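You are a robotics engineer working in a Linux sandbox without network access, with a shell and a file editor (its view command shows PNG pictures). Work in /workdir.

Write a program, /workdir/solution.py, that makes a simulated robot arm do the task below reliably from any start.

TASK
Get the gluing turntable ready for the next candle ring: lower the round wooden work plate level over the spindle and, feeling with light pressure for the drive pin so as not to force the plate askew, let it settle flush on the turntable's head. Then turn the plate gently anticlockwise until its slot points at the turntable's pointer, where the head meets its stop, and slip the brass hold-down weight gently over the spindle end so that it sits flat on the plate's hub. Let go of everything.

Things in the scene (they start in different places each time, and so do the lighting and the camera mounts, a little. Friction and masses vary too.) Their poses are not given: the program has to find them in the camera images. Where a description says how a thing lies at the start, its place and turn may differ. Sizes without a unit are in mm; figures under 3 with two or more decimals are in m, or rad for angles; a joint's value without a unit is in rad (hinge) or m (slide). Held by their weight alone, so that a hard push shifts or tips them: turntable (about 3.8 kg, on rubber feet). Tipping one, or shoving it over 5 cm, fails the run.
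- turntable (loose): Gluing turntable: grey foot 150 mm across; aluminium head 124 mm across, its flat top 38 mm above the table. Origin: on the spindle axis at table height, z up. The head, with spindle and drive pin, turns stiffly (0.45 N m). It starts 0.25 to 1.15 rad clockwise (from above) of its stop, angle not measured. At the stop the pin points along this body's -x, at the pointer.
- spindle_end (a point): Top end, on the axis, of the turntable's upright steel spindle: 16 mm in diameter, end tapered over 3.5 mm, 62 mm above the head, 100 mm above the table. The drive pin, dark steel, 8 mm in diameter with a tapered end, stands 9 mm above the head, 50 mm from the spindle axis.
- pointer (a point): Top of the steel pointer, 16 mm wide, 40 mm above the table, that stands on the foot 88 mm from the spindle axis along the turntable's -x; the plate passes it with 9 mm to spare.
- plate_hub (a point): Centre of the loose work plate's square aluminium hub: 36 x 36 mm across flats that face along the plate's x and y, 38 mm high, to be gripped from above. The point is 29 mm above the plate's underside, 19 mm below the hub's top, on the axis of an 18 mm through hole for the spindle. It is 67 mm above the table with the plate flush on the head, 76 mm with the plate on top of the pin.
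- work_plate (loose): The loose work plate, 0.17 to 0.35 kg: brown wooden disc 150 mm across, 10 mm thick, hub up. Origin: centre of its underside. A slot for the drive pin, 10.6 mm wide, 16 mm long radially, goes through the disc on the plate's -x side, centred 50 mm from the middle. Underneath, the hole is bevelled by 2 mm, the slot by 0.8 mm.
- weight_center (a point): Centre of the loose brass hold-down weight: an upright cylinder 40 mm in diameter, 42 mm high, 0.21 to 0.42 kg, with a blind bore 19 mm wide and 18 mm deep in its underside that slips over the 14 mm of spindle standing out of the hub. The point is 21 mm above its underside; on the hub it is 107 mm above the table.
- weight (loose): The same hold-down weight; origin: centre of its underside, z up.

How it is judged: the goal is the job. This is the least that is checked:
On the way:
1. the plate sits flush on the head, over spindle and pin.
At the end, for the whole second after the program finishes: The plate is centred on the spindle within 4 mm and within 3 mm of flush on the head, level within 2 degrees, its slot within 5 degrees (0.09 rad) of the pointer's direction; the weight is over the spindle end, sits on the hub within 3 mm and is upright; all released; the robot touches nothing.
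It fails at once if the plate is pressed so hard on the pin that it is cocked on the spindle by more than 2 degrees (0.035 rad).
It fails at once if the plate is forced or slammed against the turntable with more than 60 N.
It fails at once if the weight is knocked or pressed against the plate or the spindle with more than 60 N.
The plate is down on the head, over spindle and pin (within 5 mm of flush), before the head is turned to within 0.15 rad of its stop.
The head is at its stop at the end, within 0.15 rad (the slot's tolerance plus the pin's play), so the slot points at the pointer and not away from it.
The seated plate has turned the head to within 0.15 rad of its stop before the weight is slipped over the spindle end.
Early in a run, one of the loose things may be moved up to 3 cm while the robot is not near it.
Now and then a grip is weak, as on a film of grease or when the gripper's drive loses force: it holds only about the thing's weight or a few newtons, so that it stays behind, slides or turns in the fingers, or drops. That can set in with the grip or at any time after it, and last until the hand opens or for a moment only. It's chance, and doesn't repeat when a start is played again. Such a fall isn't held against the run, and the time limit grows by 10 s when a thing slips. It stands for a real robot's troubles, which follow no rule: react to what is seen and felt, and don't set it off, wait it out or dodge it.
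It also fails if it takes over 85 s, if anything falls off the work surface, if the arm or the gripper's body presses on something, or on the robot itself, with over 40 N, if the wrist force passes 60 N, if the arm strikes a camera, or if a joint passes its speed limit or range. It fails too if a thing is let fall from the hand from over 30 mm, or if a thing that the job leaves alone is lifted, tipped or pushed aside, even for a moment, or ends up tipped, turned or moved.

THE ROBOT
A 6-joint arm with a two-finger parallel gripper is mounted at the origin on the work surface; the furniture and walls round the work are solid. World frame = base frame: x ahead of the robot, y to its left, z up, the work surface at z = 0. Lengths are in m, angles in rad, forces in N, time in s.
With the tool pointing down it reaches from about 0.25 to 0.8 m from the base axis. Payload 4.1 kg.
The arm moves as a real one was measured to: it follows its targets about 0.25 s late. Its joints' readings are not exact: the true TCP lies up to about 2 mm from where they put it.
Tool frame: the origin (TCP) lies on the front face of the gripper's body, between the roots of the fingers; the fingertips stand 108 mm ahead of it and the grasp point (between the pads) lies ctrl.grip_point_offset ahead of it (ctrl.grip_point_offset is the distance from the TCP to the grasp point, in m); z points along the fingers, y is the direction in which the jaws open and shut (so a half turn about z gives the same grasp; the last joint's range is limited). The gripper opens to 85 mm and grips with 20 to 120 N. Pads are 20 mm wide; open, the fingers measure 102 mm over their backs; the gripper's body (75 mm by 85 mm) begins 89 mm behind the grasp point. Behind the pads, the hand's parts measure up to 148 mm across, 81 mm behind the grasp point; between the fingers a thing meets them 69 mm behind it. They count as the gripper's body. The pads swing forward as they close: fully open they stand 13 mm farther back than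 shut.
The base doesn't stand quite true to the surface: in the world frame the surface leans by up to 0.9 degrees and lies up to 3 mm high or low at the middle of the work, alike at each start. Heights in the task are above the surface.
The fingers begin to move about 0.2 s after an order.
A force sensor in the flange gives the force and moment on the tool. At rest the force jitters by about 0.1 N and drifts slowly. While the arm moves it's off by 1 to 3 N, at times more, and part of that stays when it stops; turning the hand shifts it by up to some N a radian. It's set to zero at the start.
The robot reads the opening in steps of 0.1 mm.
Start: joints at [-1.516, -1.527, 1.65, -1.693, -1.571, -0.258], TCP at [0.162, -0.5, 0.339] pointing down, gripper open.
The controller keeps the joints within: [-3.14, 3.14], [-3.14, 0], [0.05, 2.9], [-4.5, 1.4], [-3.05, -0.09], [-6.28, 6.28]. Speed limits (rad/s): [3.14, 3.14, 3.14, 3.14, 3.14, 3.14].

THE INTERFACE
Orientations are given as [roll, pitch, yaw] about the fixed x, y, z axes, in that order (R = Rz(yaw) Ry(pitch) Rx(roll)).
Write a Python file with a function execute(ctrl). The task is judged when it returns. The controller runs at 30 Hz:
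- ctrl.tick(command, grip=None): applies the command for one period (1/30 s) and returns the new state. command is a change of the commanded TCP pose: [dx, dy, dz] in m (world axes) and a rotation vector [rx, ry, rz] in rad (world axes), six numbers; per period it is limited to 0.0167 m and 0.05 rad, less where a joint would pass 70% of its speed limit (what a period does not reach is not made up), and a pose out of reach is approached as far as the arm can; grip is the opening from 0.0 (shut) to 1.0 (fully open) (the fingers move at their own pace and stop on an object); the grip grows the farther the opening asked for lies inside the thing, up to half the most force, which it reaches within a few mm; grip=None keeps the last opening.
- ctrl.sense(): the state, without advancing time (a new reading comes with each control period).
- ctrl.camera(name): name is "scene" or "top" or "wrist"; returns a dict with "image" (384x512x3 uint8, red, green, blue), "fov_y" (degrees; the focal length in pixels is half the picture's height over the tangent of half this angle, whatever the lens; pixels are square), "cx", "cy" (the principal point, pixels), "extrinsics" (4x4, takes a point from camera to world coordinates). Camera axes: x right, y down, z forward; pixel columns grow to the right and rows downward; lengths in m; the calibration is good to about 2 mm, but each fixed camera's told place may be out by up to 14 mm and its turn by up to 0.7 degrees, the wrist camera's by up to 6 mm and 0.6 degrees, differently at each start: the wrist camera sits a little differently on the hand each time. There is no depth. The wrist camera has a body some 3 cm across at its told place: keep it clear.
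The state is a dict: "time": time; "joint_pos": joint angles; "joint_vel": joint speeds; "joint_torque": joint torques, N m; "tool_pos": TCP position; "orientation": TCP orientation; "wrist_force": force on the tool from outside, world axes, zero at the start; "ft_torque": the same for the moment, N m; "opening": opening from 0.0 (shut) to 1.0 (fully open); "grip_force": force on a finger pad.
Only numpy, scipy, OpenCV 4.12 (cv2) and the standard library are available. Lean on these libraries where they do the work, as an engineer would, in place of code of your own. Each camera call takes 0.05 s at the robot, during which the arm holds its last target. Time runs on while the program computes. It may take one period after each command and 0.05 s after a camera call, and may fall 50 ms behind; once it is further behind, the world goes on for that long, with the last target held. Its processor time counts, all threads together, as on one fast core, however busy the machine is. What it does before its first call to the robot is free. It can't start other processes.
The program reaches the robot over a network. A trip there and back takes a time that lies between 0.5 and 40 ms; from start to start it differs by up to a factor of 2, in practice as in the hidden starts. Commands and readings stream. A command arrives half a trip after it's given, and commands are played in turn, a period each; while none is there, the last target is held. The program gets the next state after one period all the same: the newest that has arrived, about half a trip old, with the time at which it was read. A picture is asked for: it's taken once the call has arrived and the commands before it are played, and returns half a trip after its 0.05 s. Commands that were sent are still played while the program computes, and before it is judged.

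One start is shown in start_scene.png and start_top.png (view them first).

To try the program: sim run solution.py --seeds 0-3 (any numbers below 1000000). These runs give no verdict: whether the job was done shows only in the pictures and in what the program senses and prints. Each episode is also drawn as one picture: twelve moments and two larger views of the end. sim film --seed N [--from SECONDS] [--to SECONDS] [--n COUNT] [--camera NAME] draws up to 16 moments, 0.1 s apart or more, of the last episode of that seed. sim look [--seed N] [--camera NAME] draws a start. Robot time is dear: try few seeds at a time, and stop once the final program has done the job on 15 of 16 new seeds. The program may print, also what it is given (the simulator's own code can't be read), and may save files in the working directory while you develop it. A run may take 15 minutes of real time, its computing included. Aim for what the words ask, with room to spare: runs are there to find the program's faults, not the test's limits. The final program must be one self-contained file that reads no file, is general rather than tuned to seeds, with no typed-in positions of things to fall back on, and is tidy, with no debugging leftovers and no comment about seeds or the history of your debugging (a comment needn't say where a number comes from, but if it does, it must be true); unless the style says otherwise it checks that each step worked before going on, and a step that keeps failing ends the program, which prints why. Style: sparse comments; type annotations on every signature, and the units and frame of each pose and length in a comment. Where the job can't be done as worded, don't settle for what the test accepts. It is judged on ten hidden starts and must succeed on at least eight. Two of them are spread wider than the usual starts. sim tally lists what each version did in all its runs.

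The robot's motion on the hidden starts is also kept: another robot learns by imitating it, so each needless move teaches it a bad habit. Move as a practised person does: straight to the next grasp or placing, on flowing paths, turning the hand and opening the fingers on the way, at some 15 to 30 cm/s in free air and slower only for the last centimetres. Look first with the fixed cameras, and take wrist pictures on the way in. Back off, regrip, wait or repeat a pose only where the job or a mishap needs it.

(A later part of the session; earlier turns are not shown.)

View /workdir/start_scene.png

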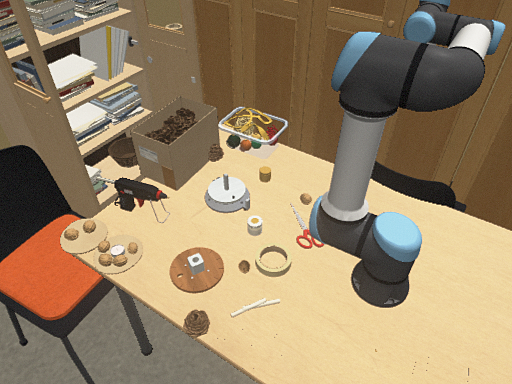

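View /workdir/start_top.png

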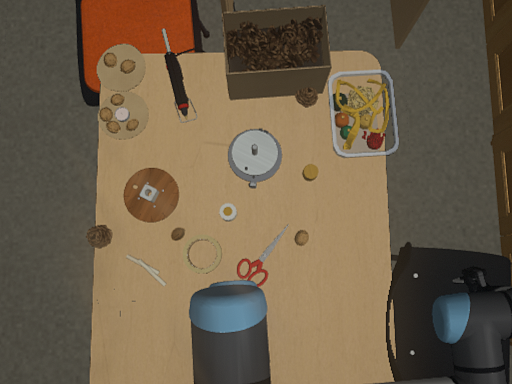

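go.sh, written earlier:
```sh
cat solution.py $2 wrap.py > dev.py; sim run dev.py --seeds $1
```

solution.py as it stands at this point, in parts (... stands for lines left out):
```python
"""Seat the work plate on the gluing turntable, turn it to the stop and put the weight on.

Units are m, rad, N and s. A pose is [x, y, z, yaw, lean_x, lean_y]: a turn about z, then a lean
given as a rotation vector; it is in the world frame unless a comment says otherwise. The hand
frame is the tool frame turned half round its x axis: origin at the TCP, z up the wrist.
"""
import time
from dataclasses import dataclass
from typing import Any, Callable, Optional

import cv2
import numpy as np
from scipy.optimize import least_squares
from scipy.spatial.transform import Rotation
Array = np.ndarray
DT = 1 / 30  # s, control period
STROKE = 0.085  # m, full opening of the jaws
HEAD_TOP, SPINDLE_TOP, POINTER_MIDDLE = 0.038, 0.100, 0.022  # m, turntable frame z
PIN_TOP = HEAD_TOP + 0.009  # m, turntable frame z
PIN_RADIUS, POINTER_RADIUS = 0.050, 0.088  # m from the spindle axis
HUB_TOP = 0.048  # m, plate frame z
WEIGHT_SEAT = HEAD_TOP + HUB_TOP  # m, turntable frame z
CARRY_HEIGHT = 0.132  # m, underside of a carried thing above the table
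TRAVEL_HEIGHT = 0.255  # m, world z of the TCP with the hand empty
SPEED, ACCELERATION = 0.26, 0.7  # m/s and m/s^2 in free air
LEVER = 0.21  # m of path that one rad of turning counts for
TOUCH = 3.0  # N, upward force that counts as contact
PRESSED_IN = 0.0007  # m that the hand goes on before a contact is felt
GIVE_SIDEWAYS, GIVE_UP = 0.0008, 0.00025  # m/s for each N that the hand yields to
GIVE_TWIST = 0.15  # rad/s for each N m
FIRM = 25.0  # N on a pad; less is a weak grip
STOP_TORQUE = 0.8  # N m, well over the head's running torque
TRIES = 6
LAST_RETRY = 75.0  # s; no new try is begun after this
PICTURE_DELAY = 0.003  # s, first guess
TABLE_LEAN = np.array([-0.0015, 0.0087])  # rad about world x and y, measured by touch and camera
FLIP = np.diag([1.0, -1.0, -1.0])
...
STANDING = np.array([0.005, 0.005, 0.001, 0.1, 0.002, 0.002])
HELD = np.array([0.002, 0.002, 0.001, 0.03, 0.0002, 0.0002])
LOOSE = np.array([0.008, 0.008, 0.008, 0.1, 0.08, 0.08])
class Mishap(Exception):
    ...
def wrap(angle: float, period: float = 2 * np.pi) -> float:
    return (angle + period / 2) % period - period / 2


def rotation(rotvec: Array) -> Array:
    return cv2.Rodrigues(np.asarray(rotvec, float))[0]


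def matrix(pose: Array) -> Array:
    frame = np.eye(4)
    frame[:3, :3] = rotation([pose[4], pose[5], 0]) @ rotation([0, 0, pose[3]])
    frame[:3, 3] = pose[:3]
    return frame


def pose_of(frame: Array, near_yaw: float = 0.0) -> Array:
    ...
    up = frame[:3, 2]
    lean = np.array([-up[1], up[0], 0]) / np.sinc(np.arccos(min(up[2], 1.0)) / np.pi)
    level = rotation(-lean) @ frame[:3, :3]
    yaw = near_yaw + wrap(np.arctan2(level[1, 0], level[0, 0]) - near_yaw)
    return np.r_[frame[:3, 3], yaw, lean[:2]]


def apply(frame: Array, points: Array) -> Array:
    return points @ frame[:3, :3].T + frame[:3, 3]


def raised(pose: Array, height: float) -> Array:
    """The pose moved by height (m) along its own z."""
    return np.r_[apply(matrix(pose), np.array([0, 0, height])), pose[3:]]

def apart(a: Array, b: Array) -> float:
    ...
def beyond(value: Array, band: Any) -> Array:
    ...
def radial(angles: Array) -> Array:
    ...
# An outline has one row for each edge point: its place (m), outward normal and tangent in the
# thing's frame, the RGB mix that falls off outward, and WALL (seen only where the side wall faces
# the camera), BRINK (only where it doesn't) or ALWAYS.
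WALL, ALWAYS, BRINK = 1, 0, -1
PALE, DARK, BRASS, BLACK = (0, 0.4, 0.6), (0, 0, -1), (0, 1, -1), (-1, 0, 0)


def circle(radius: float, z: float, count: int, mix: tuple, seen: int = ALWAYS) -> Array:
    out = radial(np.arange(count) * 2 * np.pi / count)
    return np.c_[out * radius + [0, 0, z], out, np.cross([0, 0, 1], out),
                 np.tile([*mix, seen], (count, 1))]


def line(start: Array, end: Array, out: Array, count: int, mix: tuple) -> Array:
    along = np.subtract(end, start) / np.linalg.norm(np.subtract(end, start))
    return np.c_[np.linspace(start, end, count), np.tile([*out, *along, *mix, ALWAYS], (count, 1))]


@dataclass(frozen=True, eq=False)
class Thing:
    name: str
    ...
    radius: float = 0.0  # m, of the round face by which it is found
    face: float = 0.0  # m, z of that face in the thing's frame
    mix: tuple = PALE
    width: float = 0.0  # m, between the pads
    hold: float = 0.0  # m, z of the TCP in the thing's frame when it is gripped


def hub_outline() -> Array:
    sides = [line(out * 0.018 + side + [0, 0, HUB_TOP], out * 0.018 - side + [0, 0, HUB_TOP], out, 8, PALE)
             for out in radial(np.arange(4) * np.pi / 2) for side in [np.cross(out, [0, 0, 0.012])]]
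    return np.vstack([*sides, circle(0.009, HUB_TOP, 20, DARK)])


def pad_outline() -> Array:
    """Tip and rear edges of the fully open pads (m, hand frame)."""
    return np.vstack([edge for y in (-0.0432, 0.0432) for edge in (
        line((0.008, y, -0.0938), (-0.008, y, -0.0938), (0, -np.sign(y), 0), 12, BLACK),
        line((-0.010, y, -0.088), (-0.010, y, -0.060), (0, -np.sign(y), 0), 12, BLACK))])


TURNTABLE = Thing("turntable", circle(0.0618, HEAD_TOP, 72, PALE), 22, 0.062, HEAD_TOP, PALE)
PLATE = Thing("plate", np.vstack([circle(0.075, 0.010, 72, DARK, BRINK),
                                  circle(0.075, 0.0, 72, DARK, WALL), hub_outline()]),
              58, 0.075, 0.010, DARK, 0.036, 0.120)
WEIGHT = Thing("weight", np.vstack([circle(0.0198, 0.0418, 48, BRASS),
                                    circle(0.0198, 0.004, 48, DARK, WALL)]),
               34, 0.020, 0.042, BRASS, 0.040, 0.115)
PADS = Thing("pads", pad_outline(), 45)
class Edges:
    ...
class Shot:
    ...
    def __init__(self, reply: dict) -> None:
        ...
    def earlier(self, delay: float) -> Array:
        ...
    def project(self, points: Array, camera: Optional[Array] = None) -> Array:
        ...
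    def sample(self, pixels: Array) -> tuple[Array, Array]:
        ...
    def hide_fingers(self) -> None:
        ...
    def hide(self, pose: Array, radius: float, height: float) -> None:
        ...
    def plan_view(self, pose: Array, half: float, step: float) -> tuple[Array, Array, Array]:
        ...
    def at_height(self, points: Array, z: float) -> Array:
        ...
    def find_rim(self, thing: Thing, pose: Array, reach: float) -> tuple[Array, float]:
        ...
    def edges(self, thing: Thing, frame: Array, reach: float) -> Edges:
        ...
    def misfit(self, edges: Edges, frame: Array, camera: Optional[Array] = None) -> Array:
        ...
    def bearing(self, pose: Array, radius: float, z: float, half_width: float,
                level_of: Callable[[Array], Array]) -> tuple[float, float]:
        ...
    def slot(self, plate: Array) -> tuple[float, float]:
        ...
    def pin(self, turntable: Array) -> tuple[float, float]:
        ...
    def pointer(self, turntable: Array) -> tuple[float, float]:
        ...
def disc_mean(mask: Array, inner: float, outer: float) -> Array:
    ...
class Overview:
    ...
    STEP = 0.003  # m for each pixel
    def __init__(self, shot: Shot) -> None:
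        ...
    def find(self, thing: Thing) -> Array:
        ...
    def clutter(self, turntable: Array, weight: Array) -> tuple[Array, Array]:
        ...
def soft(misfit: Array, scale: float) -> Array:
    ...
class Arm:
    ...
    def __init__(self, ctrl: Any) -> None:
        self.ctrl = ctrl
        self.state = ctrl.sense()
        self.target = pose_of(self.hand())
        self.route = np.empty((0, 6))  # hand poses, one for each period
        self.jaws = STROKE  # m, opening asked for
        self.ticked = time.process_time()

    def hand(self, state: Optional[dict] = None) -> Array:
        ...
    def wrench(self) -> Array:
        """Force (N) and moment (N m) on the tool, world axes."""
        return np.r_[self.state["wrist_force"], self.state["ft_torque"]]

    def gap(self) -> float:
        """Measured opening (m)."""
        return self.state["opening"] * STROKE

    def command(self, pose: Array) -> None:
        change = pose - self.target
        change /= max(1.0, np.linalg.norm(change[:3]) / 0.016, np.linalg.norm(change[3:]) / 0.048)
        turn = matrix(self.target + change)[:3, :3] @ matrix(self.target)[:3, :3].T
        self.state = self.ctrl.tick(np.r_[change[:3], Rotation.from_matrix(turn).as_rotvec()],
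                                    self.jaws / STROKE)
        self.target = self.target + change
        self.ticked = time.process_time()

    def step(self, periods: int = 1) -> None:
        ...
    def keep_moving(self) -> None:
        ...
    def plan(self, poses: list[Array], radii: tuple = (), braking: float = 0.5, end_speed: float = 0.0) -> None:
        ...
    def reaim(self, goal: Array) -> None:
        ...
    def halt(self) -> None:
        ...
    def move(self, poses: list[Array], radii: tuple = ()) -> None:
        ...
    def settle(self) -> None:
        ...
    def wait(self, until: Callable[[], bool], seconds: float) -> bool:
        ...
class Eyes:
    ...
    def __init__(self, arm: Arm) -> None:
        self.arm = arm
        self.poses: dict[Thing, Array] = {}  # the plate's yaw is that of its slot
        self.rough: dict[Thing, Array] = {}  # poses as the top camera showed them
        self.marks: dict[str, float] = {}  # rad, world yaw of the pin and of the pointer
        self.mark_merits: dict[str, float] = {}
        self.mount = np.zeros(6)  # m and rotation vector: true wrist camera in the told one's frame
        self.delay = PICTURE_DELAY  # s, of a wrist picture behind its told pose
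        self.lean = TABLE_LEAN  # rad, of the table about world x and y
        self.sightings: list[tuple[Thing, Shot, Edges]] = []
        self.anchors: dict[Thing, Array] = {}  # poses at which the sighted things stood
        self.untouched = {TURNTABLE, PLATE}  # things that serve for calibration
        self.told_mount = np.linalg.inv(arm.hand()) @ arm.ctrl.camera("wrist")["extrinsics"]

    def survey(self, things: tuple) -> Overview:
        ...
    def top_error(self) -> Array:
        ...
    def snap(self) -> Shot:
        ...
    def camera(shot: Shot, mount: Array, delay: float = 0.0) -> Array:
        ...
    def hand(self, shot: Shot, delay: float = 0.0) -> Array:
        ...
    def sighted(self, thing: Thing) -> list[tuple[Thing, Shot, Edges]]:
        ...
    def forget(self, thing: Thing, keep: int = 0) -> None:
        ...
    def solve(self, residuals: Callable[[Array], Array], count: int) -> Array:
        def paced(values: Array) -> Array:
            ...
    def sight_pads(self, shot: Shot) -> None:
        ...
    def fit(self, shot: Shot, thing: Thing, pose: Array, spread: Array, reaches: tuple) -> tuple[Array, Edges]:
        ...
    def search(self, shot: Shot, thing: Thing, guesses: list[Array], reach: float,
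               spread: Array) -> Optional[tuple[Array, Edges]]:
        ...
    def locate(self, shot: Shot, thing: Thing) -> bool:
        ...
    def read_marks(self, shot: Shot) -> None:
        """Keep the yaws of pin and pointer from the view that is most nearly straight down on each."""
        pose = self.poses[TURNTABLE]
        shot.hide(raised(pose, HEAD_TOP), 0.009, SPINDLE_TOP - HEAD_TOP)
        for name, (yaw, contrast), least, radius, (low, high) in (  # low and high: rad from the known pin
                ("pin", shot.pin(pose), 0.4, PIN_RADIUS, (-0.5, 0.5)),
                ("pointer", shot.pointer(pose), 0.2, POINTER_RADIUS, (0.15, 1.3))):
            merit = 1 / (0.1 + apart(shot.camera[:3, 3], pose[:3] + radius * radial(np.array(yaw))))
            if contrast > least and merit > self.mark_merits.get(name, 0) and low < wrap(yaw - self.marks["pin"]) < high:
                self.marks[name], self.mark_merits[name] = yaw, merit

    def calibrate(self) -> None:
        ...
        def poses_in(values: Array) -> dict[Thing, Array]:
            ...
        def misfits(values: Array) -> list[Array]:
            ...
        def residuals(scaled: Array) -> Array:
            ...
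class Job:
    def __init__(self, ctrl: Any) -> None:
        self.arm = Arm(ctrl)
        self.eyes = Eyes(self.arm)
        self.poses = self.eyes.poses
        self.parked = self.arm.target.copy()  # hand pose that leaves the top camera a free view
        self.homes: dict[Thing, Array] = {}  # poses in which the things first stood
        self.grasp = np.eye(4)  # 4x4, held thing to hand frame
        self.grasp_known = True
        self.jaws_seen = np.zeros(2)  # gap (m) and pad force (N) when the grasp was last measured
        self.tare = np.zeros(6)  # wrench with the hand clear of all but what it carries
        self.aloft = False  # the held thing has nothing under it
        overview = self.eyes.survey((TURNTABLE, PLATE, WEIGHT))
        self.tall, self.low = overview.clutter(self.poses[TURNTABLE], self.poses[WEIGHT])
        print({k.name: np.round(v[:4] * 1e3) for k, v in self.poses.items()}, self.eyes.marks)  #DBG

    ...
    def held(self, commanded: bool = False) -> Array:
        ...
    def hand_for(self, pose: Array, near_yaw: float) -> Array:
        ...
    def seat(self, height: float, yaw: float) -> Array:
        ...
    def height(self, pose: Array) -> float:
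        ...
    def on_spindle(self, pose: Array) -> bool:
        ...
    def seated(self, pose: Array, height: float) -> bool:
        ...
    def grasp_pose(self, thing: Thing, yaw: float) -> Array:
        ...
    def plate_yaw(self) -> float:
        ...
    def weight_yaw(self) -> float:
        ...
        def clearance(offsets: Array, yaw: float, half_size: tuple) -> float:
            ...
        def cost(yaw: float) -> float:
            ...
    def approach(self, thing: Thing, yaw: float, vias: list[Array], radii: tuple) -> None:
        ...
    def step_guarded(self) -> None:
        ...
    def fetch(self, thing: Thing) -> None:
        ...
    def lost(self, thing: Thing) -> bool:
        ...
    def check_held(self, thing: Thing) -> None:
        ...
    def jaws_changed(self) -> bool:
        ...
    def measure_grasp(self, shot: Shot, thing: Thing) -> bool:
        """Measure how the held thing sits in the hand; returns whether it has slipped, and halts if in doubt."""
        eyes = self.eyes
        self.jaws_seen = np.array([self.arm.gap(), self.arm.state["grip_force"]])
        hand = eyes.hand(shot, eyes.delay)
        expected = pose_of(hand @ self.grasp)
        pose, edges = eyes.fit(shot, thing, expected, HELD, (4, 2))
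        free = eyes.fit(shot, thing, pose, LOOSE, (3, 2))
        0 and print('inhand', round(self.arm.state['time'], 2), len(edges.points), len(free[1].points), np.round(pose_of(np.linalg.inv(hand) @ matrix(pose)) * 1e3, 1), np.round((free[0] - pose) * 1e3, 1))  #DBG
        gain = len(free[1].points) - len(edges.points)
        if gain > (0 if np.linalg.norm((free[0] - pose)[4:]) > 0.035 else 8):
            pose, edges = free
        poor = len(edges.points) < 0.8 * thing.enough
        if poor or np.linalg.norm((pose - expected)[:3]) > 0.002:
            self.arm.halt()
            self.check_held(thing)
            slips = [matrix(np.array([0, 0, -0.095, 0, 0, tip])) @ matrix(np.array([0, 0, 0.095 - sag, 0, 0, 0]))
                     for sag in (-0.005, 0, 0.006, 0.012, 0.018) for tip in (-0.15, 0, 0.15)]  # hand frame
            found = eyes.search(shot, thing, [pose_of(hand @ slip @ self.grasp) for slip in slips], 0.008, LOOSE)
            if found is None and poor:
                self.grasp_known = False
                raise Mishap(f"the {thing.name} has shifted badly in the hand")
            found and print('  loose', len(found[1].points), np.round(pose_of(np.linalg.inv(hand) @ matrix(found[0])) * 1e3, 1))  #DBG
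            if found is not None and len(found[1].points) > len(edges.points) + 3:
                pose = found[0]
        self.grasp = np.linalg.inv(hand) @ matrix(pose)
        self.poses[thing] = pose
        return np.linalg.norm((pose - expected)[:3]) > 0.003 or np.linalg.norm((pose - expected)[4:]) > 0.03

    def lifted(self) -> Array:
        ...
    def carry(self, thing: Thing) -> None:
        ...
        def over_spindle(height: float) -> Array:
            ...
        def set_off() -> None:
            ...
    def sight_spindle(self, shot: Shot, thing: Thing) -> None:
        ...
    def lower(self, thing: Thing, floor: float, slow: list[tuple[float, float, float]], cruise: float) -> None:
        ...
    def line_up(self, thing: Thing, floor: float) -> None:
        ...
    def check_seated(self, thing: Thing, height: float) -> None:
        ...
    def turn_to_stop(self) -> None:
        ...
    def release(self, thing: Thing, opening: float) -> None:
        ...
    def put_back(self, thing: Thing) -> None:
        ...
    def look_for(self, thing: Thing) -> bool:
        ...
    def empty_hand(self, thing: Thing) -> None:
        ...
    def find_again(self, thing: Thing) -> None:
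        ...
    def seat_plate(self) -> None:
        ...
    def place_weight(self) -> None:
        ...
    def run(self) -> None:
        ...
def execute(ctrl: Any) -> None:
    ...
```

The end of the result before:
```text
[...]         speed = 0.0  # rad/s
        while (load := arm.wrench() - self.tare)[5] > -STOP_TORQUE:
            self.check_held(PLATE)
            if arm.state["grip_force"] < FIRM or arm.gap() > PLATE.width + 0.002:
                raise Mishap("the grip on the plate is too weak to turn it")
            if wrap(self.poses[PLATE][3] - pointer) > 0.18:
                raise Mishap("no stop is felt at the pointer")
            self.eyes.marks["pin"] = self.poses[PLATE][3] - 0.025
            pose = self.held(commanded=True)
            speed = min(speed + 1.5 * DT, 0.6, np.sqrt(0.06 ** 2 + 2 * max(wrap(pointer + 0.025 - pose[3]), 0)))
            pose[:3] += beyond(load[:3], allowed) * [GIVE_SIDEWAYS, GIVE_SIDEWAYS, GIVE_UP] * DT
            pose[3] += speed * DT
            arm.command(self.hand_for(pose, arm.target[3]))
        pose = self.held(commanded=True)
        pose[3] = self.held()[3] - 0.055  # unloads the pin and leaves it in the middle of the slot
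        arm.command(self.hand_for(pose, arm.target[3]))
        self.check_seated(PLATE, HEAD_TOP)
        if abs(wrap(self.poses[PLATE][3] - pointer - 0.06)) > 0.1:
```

```bash
cd /workdir && grep -v '#DBG' solution.py | sed -n '1000,1200p'; grep -n -B1 '#DBG' solution.py | cut -c1-170; cat go.sh wrap.py ed.py; awk 'length>120{print FILENAME": "FNR}' clean.py; python3 -m pyflakes clean.py; sim --help
```

```text
        if abs(wrap(self.poses[PLATE][3] - pointer - 0.06)) > 0.1:
            raise Mishap("the plate stopped with its slot off the pointer")

    def release(self, thing: Thing, opening: float) -> None:
        """Open the jaws to opening (m)."""
        self.arm.jaws = opening
        if not self.arm.wait(lambda: self.arm.gap() > thing.width + 0.006, 1.5):
            raise Mishap("the jaws do not open")

    # ---- mishaps

    def put_back(self, thing: Thing) -> None:
        """Set the held thing down where it first stood."""
        arm = self.arm
        margin = 0.006 if self.grasp_known else 0.04  # m, that it may hang lower than thought
        above = raised(np.r_[self.homes[thing][:3], self.held(commanded=True)[3], self.eyes.lean], margin)
        route = [self.hand_for(above, arm.target[3])]
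        if apart(self.held(commanded=True), above) > 0.015:
            lifted = raised(self.lifted(), margin)
            route = [lifted, np.r_[route[0][:2], lifted[2:]], *route]
        arm.plan(route, (0.02, 0.03)[:len(route) - 1], braking=0.25, end_speed=0.01)
        while len(arm.route):
            arm.step()
            self.check_held(thing)
        tare = arm.state["wrist_force"][2]
        while arm.state["wrist_force"][2] < tare + TOUCH + 1 and self.height(self.poses[thing]) > -0.003:
            arm.command(raised(arm.target, -0.012 * DT))
            self.check_held(thing)
        arm.command(pose_of(arm.hand(), arm.target[3]))

    def look_for(self, thing: Thing) -> bool:
        """Search one wrist picture for a thing that may have fallen: lying level first, then leaning."""
        eyes, last = self.eyes, self.poses[thing]
        shot = eyes.snap()
        table = last[2] - self.height(last)
        levels = (0, HEAD_TOP, PIN_TOP) if thing is PLATE else (0, HEAD_TOP + PLATE.face, WEIGHT_SEAT)
        level = [np.r_[last[:2], table + height, last[3], eyes.lean] for height in levels]
        leaning = [np.r_[last[:2], table + height + thing.radius * np.sin(lean), last[3], lean * axis[:2]]
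                   for height in levels[::2] for lean in (0.15, 0.3, 0.5)
                   for axis in radial(np.arange(8) * np.pi / 4)]
        found = eyes.search(shot, thing, level, 0.17, STANDING)
        if found is None or len(found[1].points) < 1.5 * thing.enough:
            other = eyes.search(shot, thing, level + leaning, 0.12, LOOSE)
            if other is not None and (found is None or len(other[1].points) > len(found[1].points) + 8):
                found = other
        if found is not None:
            self.poses[thing] = found[0]
        return found is not None

    def empty_hand(self, thing: Thing) -> None:
        arm = self.arm
        arm.halt()
        if self.aloft and not self.lost(thing):
            try:
                self.put_back(thing)
            except Mishap:
                if not self.lost(thing):
                    raise
        self.aloft = False
        self.release(thing, STROKE)
        arm.settle()
        arm.wait(lambda: arm.gap() > STROKE - 0.002, 0.5)

    def find_again(self, thing: Thing) -> None:
        """Look from here, then from higher up, then with the top camera."""
        arm = self.arm
        if self.look_for(thing):
            return
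        high = np.r_[arm.target[:2], TRAVEL_HEIGHT + 0.04, arm.target[3], self.eyes.lean]
        arm.move([high, np.r_[self.poses[thing][:2], high[2:]]], (0.03,))
        if not self.look_for(thing):
            arm.move([self.parked])
            self.eyes.survey((thing,))

    # ---- the job

    def seat_plate(self) -> None:
        self.fetch(PLATE)
        if not self.seated(self.poses[PLATE], HEAD_TOP):
            if self.on_spindle(self.poses[PLATE]):
                self.aloft = True
                self.line_up(PLATE, PIN_TOP + 0.003)
            else:
                self.carry(PLATE)
            self.lower(PLATE, HEAD_TOP, [(SPINDLE_TOP + 0.001, SPINDLE_TOP - 0.005, 0.010),
                                         (PIN_TOP + 0.0005, PIN_TOP - 0.003, 0.004),
                                         (HEAD_TOP + 0.0005, 0, 0.003)], 0.032)
            self.check_seated(PLATE, HEAD_TOP)
            self.poses[TURNTABLE][:3] += self.held()[:3] - self.seat(HEAD_TOP - PRESSED_IN, 0)[:3]
        self.turn_to_stop()
        self.release(PLATE, WEIGHT.width + 0.026)
        self.poses[WEIGHT][:2] += self.eyes.top_error()
        self.poses[WEIGHT][2] -= self.height(self.poses[WEIGHT])
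        self.poses[WEIGHT][4:] = self.eyes.lean

    def place_weight(self) -> None:
        arm = self.arm
        if not self.seated(self.poses[WEIGHT], WEIGHT_SEAT):
            self.fetch(WEIGHT)
            self.carry(WEIGHT)
            self.lower(WEIGHT, WEIGHT_SEAT, [(SPINDLE_TOP + 0.001, SPINDLE_TOP - 0.003, 0.008),
                                             (WEIGHT_SEAT + 0.0005, 0, 0.003)], 0.02)
            self.check_seated(WEIGHT, WEIGHT_SEAT)
            self.release(WEIGHT, WEIGHT.width + 0.026)
        arm.move([raised(arm.target, max(WEIGHT_SEAT + WEIGHT.hold + 0.06 - self.height(arm.target), 0.001))])
        if not (self.eyes.locate(self.eyes.snap(), WEIGHT) and self.seated(self.poses[WEIGHT], WEIGHT_SEAT)):
            raise Mishap("the weight does not sit on the hub")

    def run(self) -> None:
        for thing, step in ((PLATE, self.seat_plate), (WEIGHT, self.place_weight)):
            for attempt in range(1, TRIES + 1):
                try:
                    step()
                    break
                except Mishap as mishap:
                    print(f"{self.arm.state['time']:.1f} s, try {attempt}: {mishap}")
                    self.empty_hand(thing)
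                    if attempt == TRIES or self.arm.state["time"] > LAST_RETRY:
                        raise
                    self.find_again(thing)


def execute(ctrl: Any) -> None:
    cv2.setNumThreads(1)
    try:
        Job(ctrl).run()
        print("Done: the plate is seated and at its stop, and the weight is on the hub")
    except Mishap as mishap:
        print(f"Stopped: {mishap}")
634-        suspect = self.sightings[int(np.argmax(errors))][0]
635:        0 and print('cal', np.round(values * 1e3, 1), [(s[0].name[:2], len(s[2].points)) for s in self.sightings], np.round(errors, 2).tolist())  #DBG
--
659-        self.tall, self.low = overview.clutter(self.poses[TURNTABLE], self.poses[WEIGHT])
660:        print({k.name: np.round(v[:4] * 1e3) for k, v in self.poses.items()}, self.eyes.marks)  #DBG
--
756-            found = [other for other in near if eyes.locate(shot, other)]
757:            print('shot', round(last_shot, 2), round(hand[2] - goal[2], 3), [(o.name, np.round(self.poses[o] * 1e3, 1)) for o in found])  #DBG
--
835-        free = eyes.fit(shot, thing, pose, LOOSE, (3, 2))
836:        0 and print('inhand', round(self.arm.state['time'], 2), len(edges.points), len(free[1].points), np.round(pose_of(np.linalg.inv(hand) @ matrix(pose)) * 1e3, 1)
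--
849-                raise Mishap(f"the {thing.name} has shifted badly in the hand")
850:            found and print('  loose', len(found[1].points), np.round(pose_of(np.linalg.inv(hand) @ matrix(found[0])) * 1e3, 1))  #DBG
--
906-            offset = self.poses[PLATE][:2] - self.seat(HEAD_TOP, 0)[:2]
907:            print('plate off', offset * 1e3)  #DBG
--
944-                touched, slow = True, slow + [(height + 0.01, height - 0.002, 0.003)]
945:                print('touch', round(arm.state['time'], 2), round(height * 1e3, 1), np.round(load, 1))  #DBG
--
963-                    self.line_up(thing, floor)
964:        print('lowered', round(arm.state['time'], 2), round((height - floor) * 1e3, 2), np.round(load, 1), np.round((self.poses[thing] - self.seat(height, 0))[:2] * 1
--
1004-        pose = self.held(commanded=True)
1005:        print('stop', round(arm.state['time'], 2), wrap(self.held()[3] - pointer))  #DBG
--
1055-            self.poses[thing] = found[0]
1056:            print('found', round(self.arm.state['time'], 2), np.round(found[0] * 1e3, 1), len(found[1].points))  #DBG
--
1116-            raise Mishap("the weight does not sit on the hub")
1117:        print('final', round(arm.state['time'], 2), np.round((self.poses[WEIGHT] - self.seat(WEIGHT_SEAT, 0)) * 1e3, 1))  #DBG
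cat solution.py $2 wrap.py > dev.py; sim run dev.py --seeds $1

import pickle, os, traceback
np.set_printoptions(suppress=True, linewidth=200, legacy='1.25')
_execute = execute
class _Rec:
    def __init__(s, c):
        s.c=c; s.n=0; s.grip_point_offset=c.grip_point_offset
        s.fn='runs/%03d_%d.pkl'%(len(os.listdir('runs')),os.getpid()%1000); s.f=open(s.fn,'wb',0); print(s.fn)
    def sense(s): return s.c.sense()
    def tick(s, cmd, grip=None):
        if 'HOOK' in globals(): grip=HOOK(s.c.sense(),grip)
        r=s.c.tick(cmd,grip); s.n+=1; s.f.write(pickle.dumps(dict(r,cmd=np.array(cmd),grip=grip))); return r
    def camera(s, n):
        r=s.c.camera(n); s.f.write(pickle.dumps(dict(r,name=n,s=s.c.sense(),i=s.n))); return r
def execute(ctrl):
    try: _execute(_Rec(ctrl))
    except Exception: print(traceback.format_exc())
s=open('solution.py').read()
def rep(a,b):
    global s
    assert s.count(a)==1,a
    s=s.replace(a,b)
def between(a,b,new):
    global s
    i=s.index(a);j=s.index(b,i) if b else len(s);s=s[:i]+new+s[j:]
def save(): open('solution.py','w').write(s)
clean.py: 603
usage: sim [-h] {run,look,film,tally} ...

positional arguments:
  {run,look,film,tally}

options:
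  -h, --help            show this help message and exit
```

```bash
cd /workdir && cp clean.py solution.py && python3 - <<'E'
from ed import *
rep('''            if contrast > least and merit > self.mark_merits.get(name, 0) and low < wrap(yaw - self.marks["pin"]) < high:
''','''            plausible = contrast > least and low < wrap(yaw - self.marks["pin"]) < high
            if plausible and merit > self.mark_merits.get(name, 0):
''')
rep('''frame is the tool frame turned half round its x axis: origin at the TCP, z up the wrist.
''','''frame is the tool frame turned half round its x axis: origin at the TCP, z up the wrist. Heights
"above the table" are z in the turntable's frame, and a length written as a bare number is in m.
''')
rep('''def matrix(pose: Array) -> Array:
''','''def matrix(pose: Array) -> Array:
    """4x4 frame (m) of a pose."""
''')
rep('''def apply(frame: Array, points: Array) -> Array:
''','''def apply(frame: Array, points: Array) -> Array:
    """Points (m) given in a 4x4 frame, taken to its parent frame."""
''')
rep('''def circle(radius: float, z: float, count: int, mix: tuple, seen: int = ALWAYS) -> Array:
''','''def circle(radius: float, z: float, count: int, mix: tuple, seen: int = ALWAYS) -> Array:
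    """Outline of a circle of radius (m) at z (m, thing's frame)."""
''')
rep('''def line(start: Array, end: Array, out: Array, count: int, mix: tuple) -> Array:
''','''def line(start: Array, end: Array, out: Array, count: int, mix: tuple) -> Array:
    """Outline of a straight edge from start to end (m, thing's frame)."""
''')
rep('''def hub_outline() -> Array:
''','''def hub_outline() -> Array:
    """Top edges and hole of the hub (m, plate frame)."""
''')
rep('''TURNTABLE = Thing("turntable"''','''# Lengths in m, each in the thing's own frame.
TURNTABLE = Thing("turntable"''')
rep('''        self.target = pose_of(self.hand())
''','''        self.target = pose_of(self.hand())  # commanded hand pose, world frame
''')
rep('''    def command(self, pose: Array) -> None:
''','''    def command(self, pose: Array) -> None:
        """One period towards a hand pose (m and rad, world frame)."""
''')
rep('''        self.told_mount = np.linalg.inv(arm.hand()) @ arm.ctrl.camera("wrist")["extrinsics"]
''','''        # 4x4 (m), told wrist camera to hand frame
        self.told_mount = np.linalg.inv(arm.hand()) @ arm.ctrl.camera("wrist")["extrinsics"]
''')
rep('''        self.poses: dict[Thing, Array] = {}  # the plate's yaw is that of its slot
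        self.rough: dict[Thing, Array] = {}  # poses as''','''        self.poses: dict[Thing, Array] = {}  # m and rad, world frame; the plate's yaw is that of its slot
        self.rough: dict[Thing, Array] = {}  # world poses as''')
rep("# poses at which the sighted","# world poses at which the sighted")
rep("# poses in which the things first","# world poses in which the things first")
rep("# hand pose that leaves","# world pose of the hand that leaves")
rep("# hand poses, one for each period","# world poses of the hand, one for each period")
rep('''            self.lower(PLATE, HEAD_TOP, [(SP''','''            # Slowly (m above the table, m/s) onto the spindle's end, the pin and the head.
            self.lower(PLATE, HEAD_TOP, [(SP''')
rep('''            self.lower(WEIGHT, WEIGHT_SEAT, [(SP''','''            # Slowly (m above the table, m/s) onto the spindle's end and the hub.
            self.lower(WEIGHT, WEIGHT_SEAT, [(SP''')
rep('''        table = last[2] - self.height(last)
''','''        table = last[2] - self.height(last)  # m, world z
''')
rep('''    def empty_hand(self, thing: Thing) -> None:
''','''    def empty_hand(self, thing: Thing) -> None:
        """Let go of a thing, setting it down first if it hangs in the hand."""
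''')
rep("for tip in (-0.15, 0, 0.15)]  # hand frame","for tip in (-0.15, 0, 0.15)]  # m, rad; hand frame")
save()
E
awk 'length>120{print FILENAME": "FNR}' solution.py; grep -n 'print\|DBG' solution.py
python3 - <<'E'
import ast,re
src=open('/workdir/solution.py').read();t=ast.parse(src)
for n in ast.walk(t):
    if isinstance(n,ast.FunctionDef):
        if n.returns is None or any(a.annotation is None and a.arg!='self' for a in n.args.args): print('unannotated',n.name)
names=set(re.findall(r'def (\w+)',src))|set(re.findall(r'\b([A-Z_]{3,})\b',src))|set(re.findall(r'self\.(\w+)',src))
print([n for n in names if len(re.findall(r'\b'+n+r'\b',src))<2])
E
sim run solution.py --seeds 200-203
```

```text
1128:                    print(f"{self.arm.state['time']:.1f} s, try {attempt}: {mishap}")
1139:        print("Done: the plate is seated and at its stop, and the weight is on the hub")
1141:        print(f"Stopped: {mishap}")
['CC_STAT_AREA', 'RGB', 'BORDER_REPLICATE', 'INTER_NEAREST', 'INTER_LINEAR', 'MORPH_OPEN', 'execute']
seed 200: ran (25.22 s, 0.07 s of it while the program computed)
  peaks (forces smoothed over 0.04 s; joint_speed as a share of its limit): {'wrist_N': 14.0, 'joint_speed': 0.31}
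  printed:
    Done: the plate is seated and at its stop, and the weight is on the hub
seed 201: ran (24.97 s, 0.07 s of it while the program computed)
  peaks (forces smoothed over 0.04 s; joint_speed as a share of its limit): {'wrist_N': 10.08, 'joint_speed': 0.52}
  printed:
    4.0 s, try 1: the wrist camera does not show the plate upright and at rest
    Done: the plate is seated and at its stop, and the weight is on the hub
seed 202: ran (24.97 s)
  peaks (forces smoothed over 0.04 s; joint_speed as a share of its limit): {'wrist_N': 16.06, 'joint_speed': 0.23}
  printed:
    Done: the plate is seated and at its stop, and the weight is on the hub
seed 203: ran (29.73 s, 0.05 s of it while the program computed)
  peaks (forces smoothed over 0.04 s; joint_speed as a share of its limit): {'wrist_N': 12.98, 'joint_speed': 0.37}
  printed:
    19.9 s, try 1: the grip on the weight is weak
    Done: the plate is seated and at its stop, and the weight is on the hub
seed 200 drawn, picture: /workdir/pics/film_30_200.png
seed 201 drawn, picture: /workdir/pics/film_30_201.png
seed 202 drawn, picture: /workdir/pics/film_30_202.png
seed 203 drawn, picture: /workdir/pics/film_30_203.png
4 run
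```

View /workdir/pics/film_30_201.png

View /workdir/pics/film_30_203.png

```bash
cd /workdir && sim film --seed 201 --from 0 --to 7.5 --n 16 --camera wrist
```

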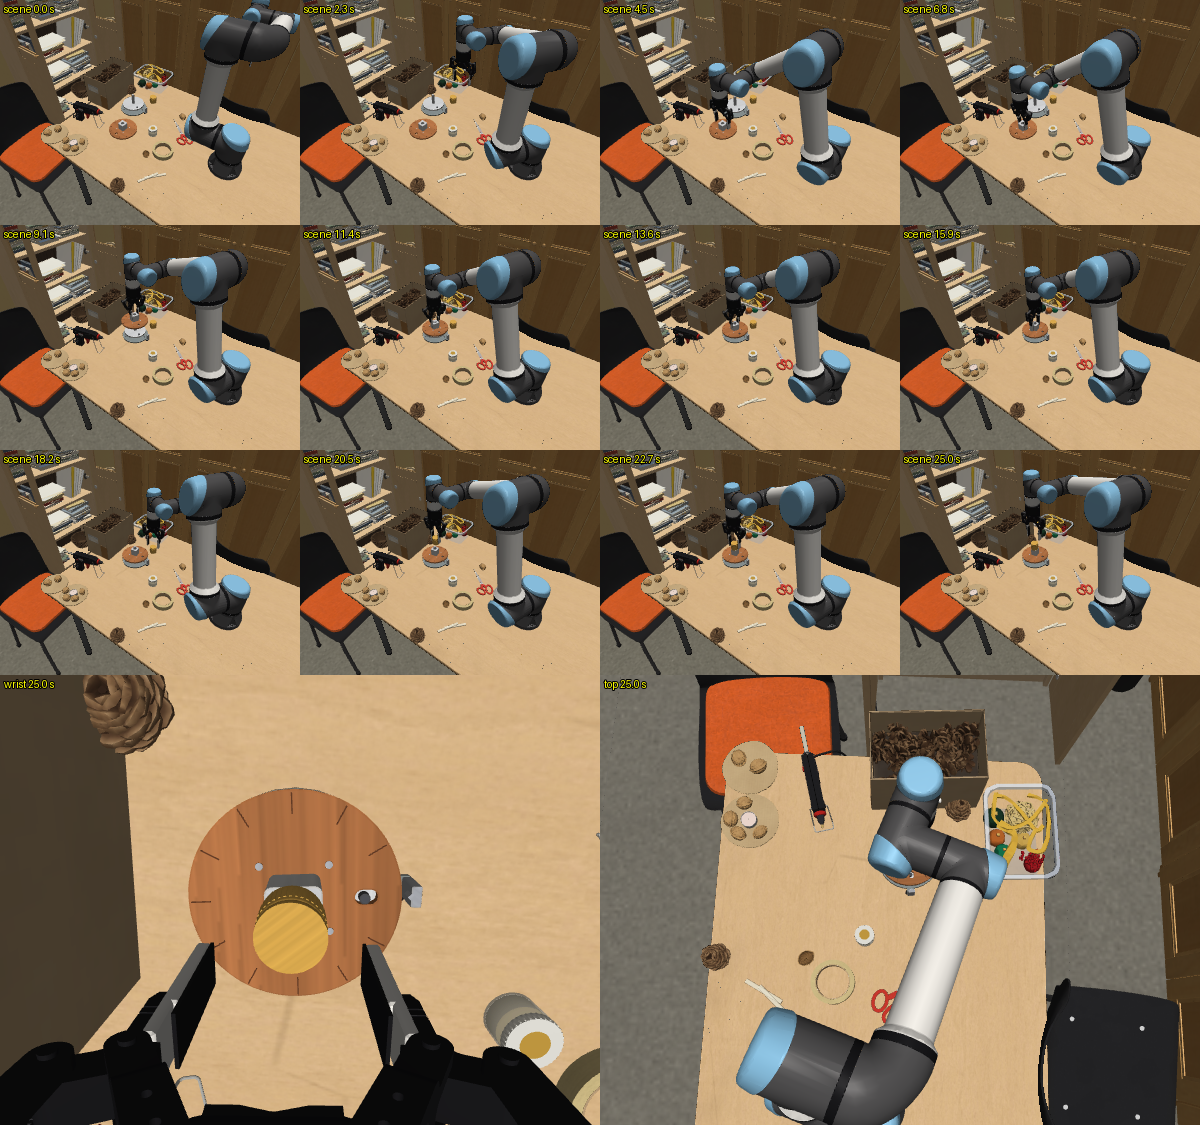

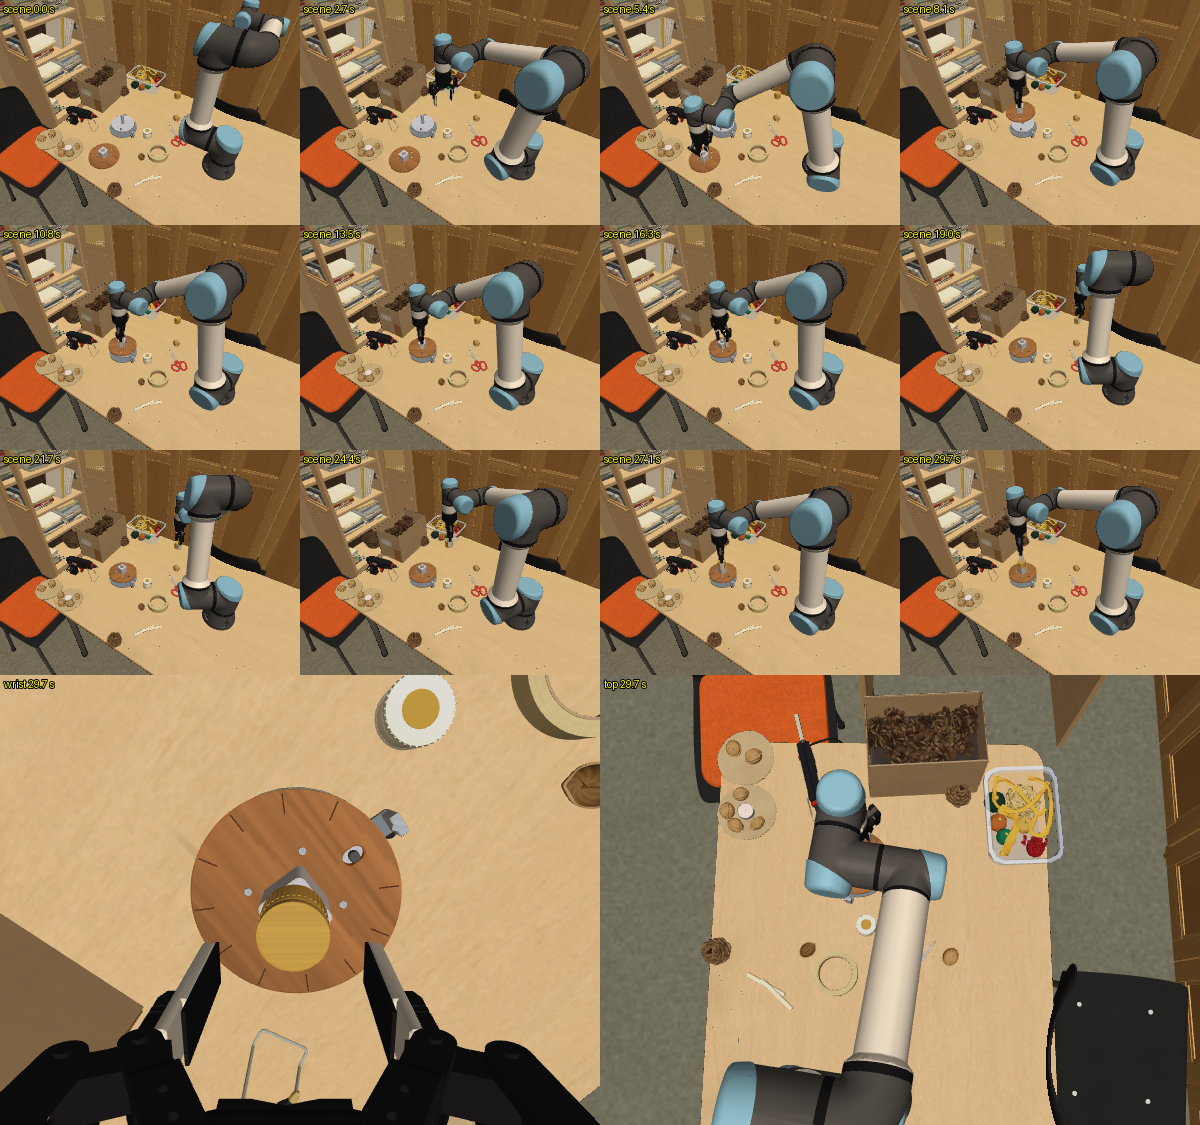

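```text
picture: /workdir/pics/part_3_201.png
```

View /workdir/pics/part_3_201.png

```bash
cd /workdir && cat > inj201.py <<'E'

_loc=Eyes.locate
def _l(self,shot,thing):
    r=_loc(self,shot,thing); print(round(self.arm.state['time'],2),thing.name,r,np.round(self.poses[thing]*1e3,1),np.round(self.arm.state['tool_pos']*1e3),np.round(self.arm.target*1e3), round(self.delay*1e3,1)); return r
Eyes.locate=_l
def _stop(self,thing): raise Mishap('end')
Job.carry=_stop
TRIES=1
E
sh go.sh 201 inj201.py
```

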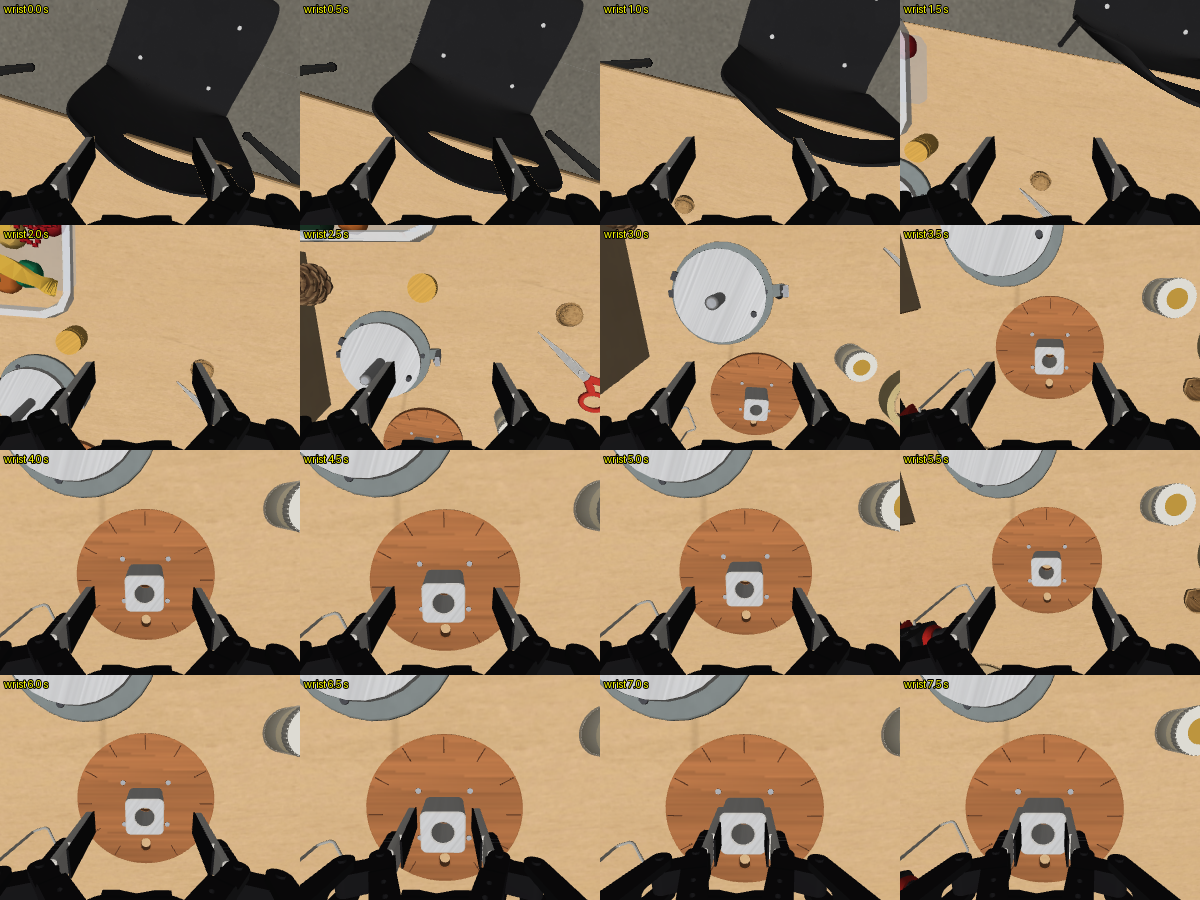

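```text
seed 201: ran (6.92 s, 0.12 s of it while the program computed)
  peaks (forces smoothed over 0.04 s; joint_speed as a share of its limit): {'wrist_N': 9.58, 'joint_speed': 0.23}
  printed:
    runs/022_365.pkl
    2.74 turntable True [ 598.4  -77.9   -0.3 -114.1   -1.1    8.7] [ 518. -103.  263.] [  544.   -43.   254. -1570.    -1.     7.] 3.0
    3.14 turntable True [ 579.9  -70.1   -0.2 -126.7   -1.2    8.9] [548. -12. 249.] [  545.    44.   240. -1623.    -1.     8.] 3.0
    3.17 plate True [ 531.8   96.    -2.4 1499.3   -0.7   10.6] [548.  -4. 248.] [  543.    51.   238. -1626.    -1.     8.] 3.0
    3.51 turntable True [581.1 -70.3  -2.5 -50.7  -1.4   9.8] [542.  62. 227.] [  535.    92.   193. -1643.    -1.    10.] 3.2
    3.54 plate True [ 533.3   95.3   -2.4 1492.     0.1   10.9] [541.  67. 223.] [  535.    94.   188. -1644.    -1.    10.] 3.2
    3.94 plate True [ 533.7   95.    -2.2 1486.1   -1.4   10.8] [536.  94. 169.] [  535.    95.   141. -1659.    -2.    10.] 5.0
    4.24 plate True [ 533.6   95.1   -2.5 1488.4   -1.4   11.4] [535.  95. 139.] [  535.    95.   122. -1654.    -2.    11.] 1.9
    5.0 s, try 1: end
    Stopped: end
seed 201 drawn, picture: /workdir/pics/film_31_201.png
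1 run
```

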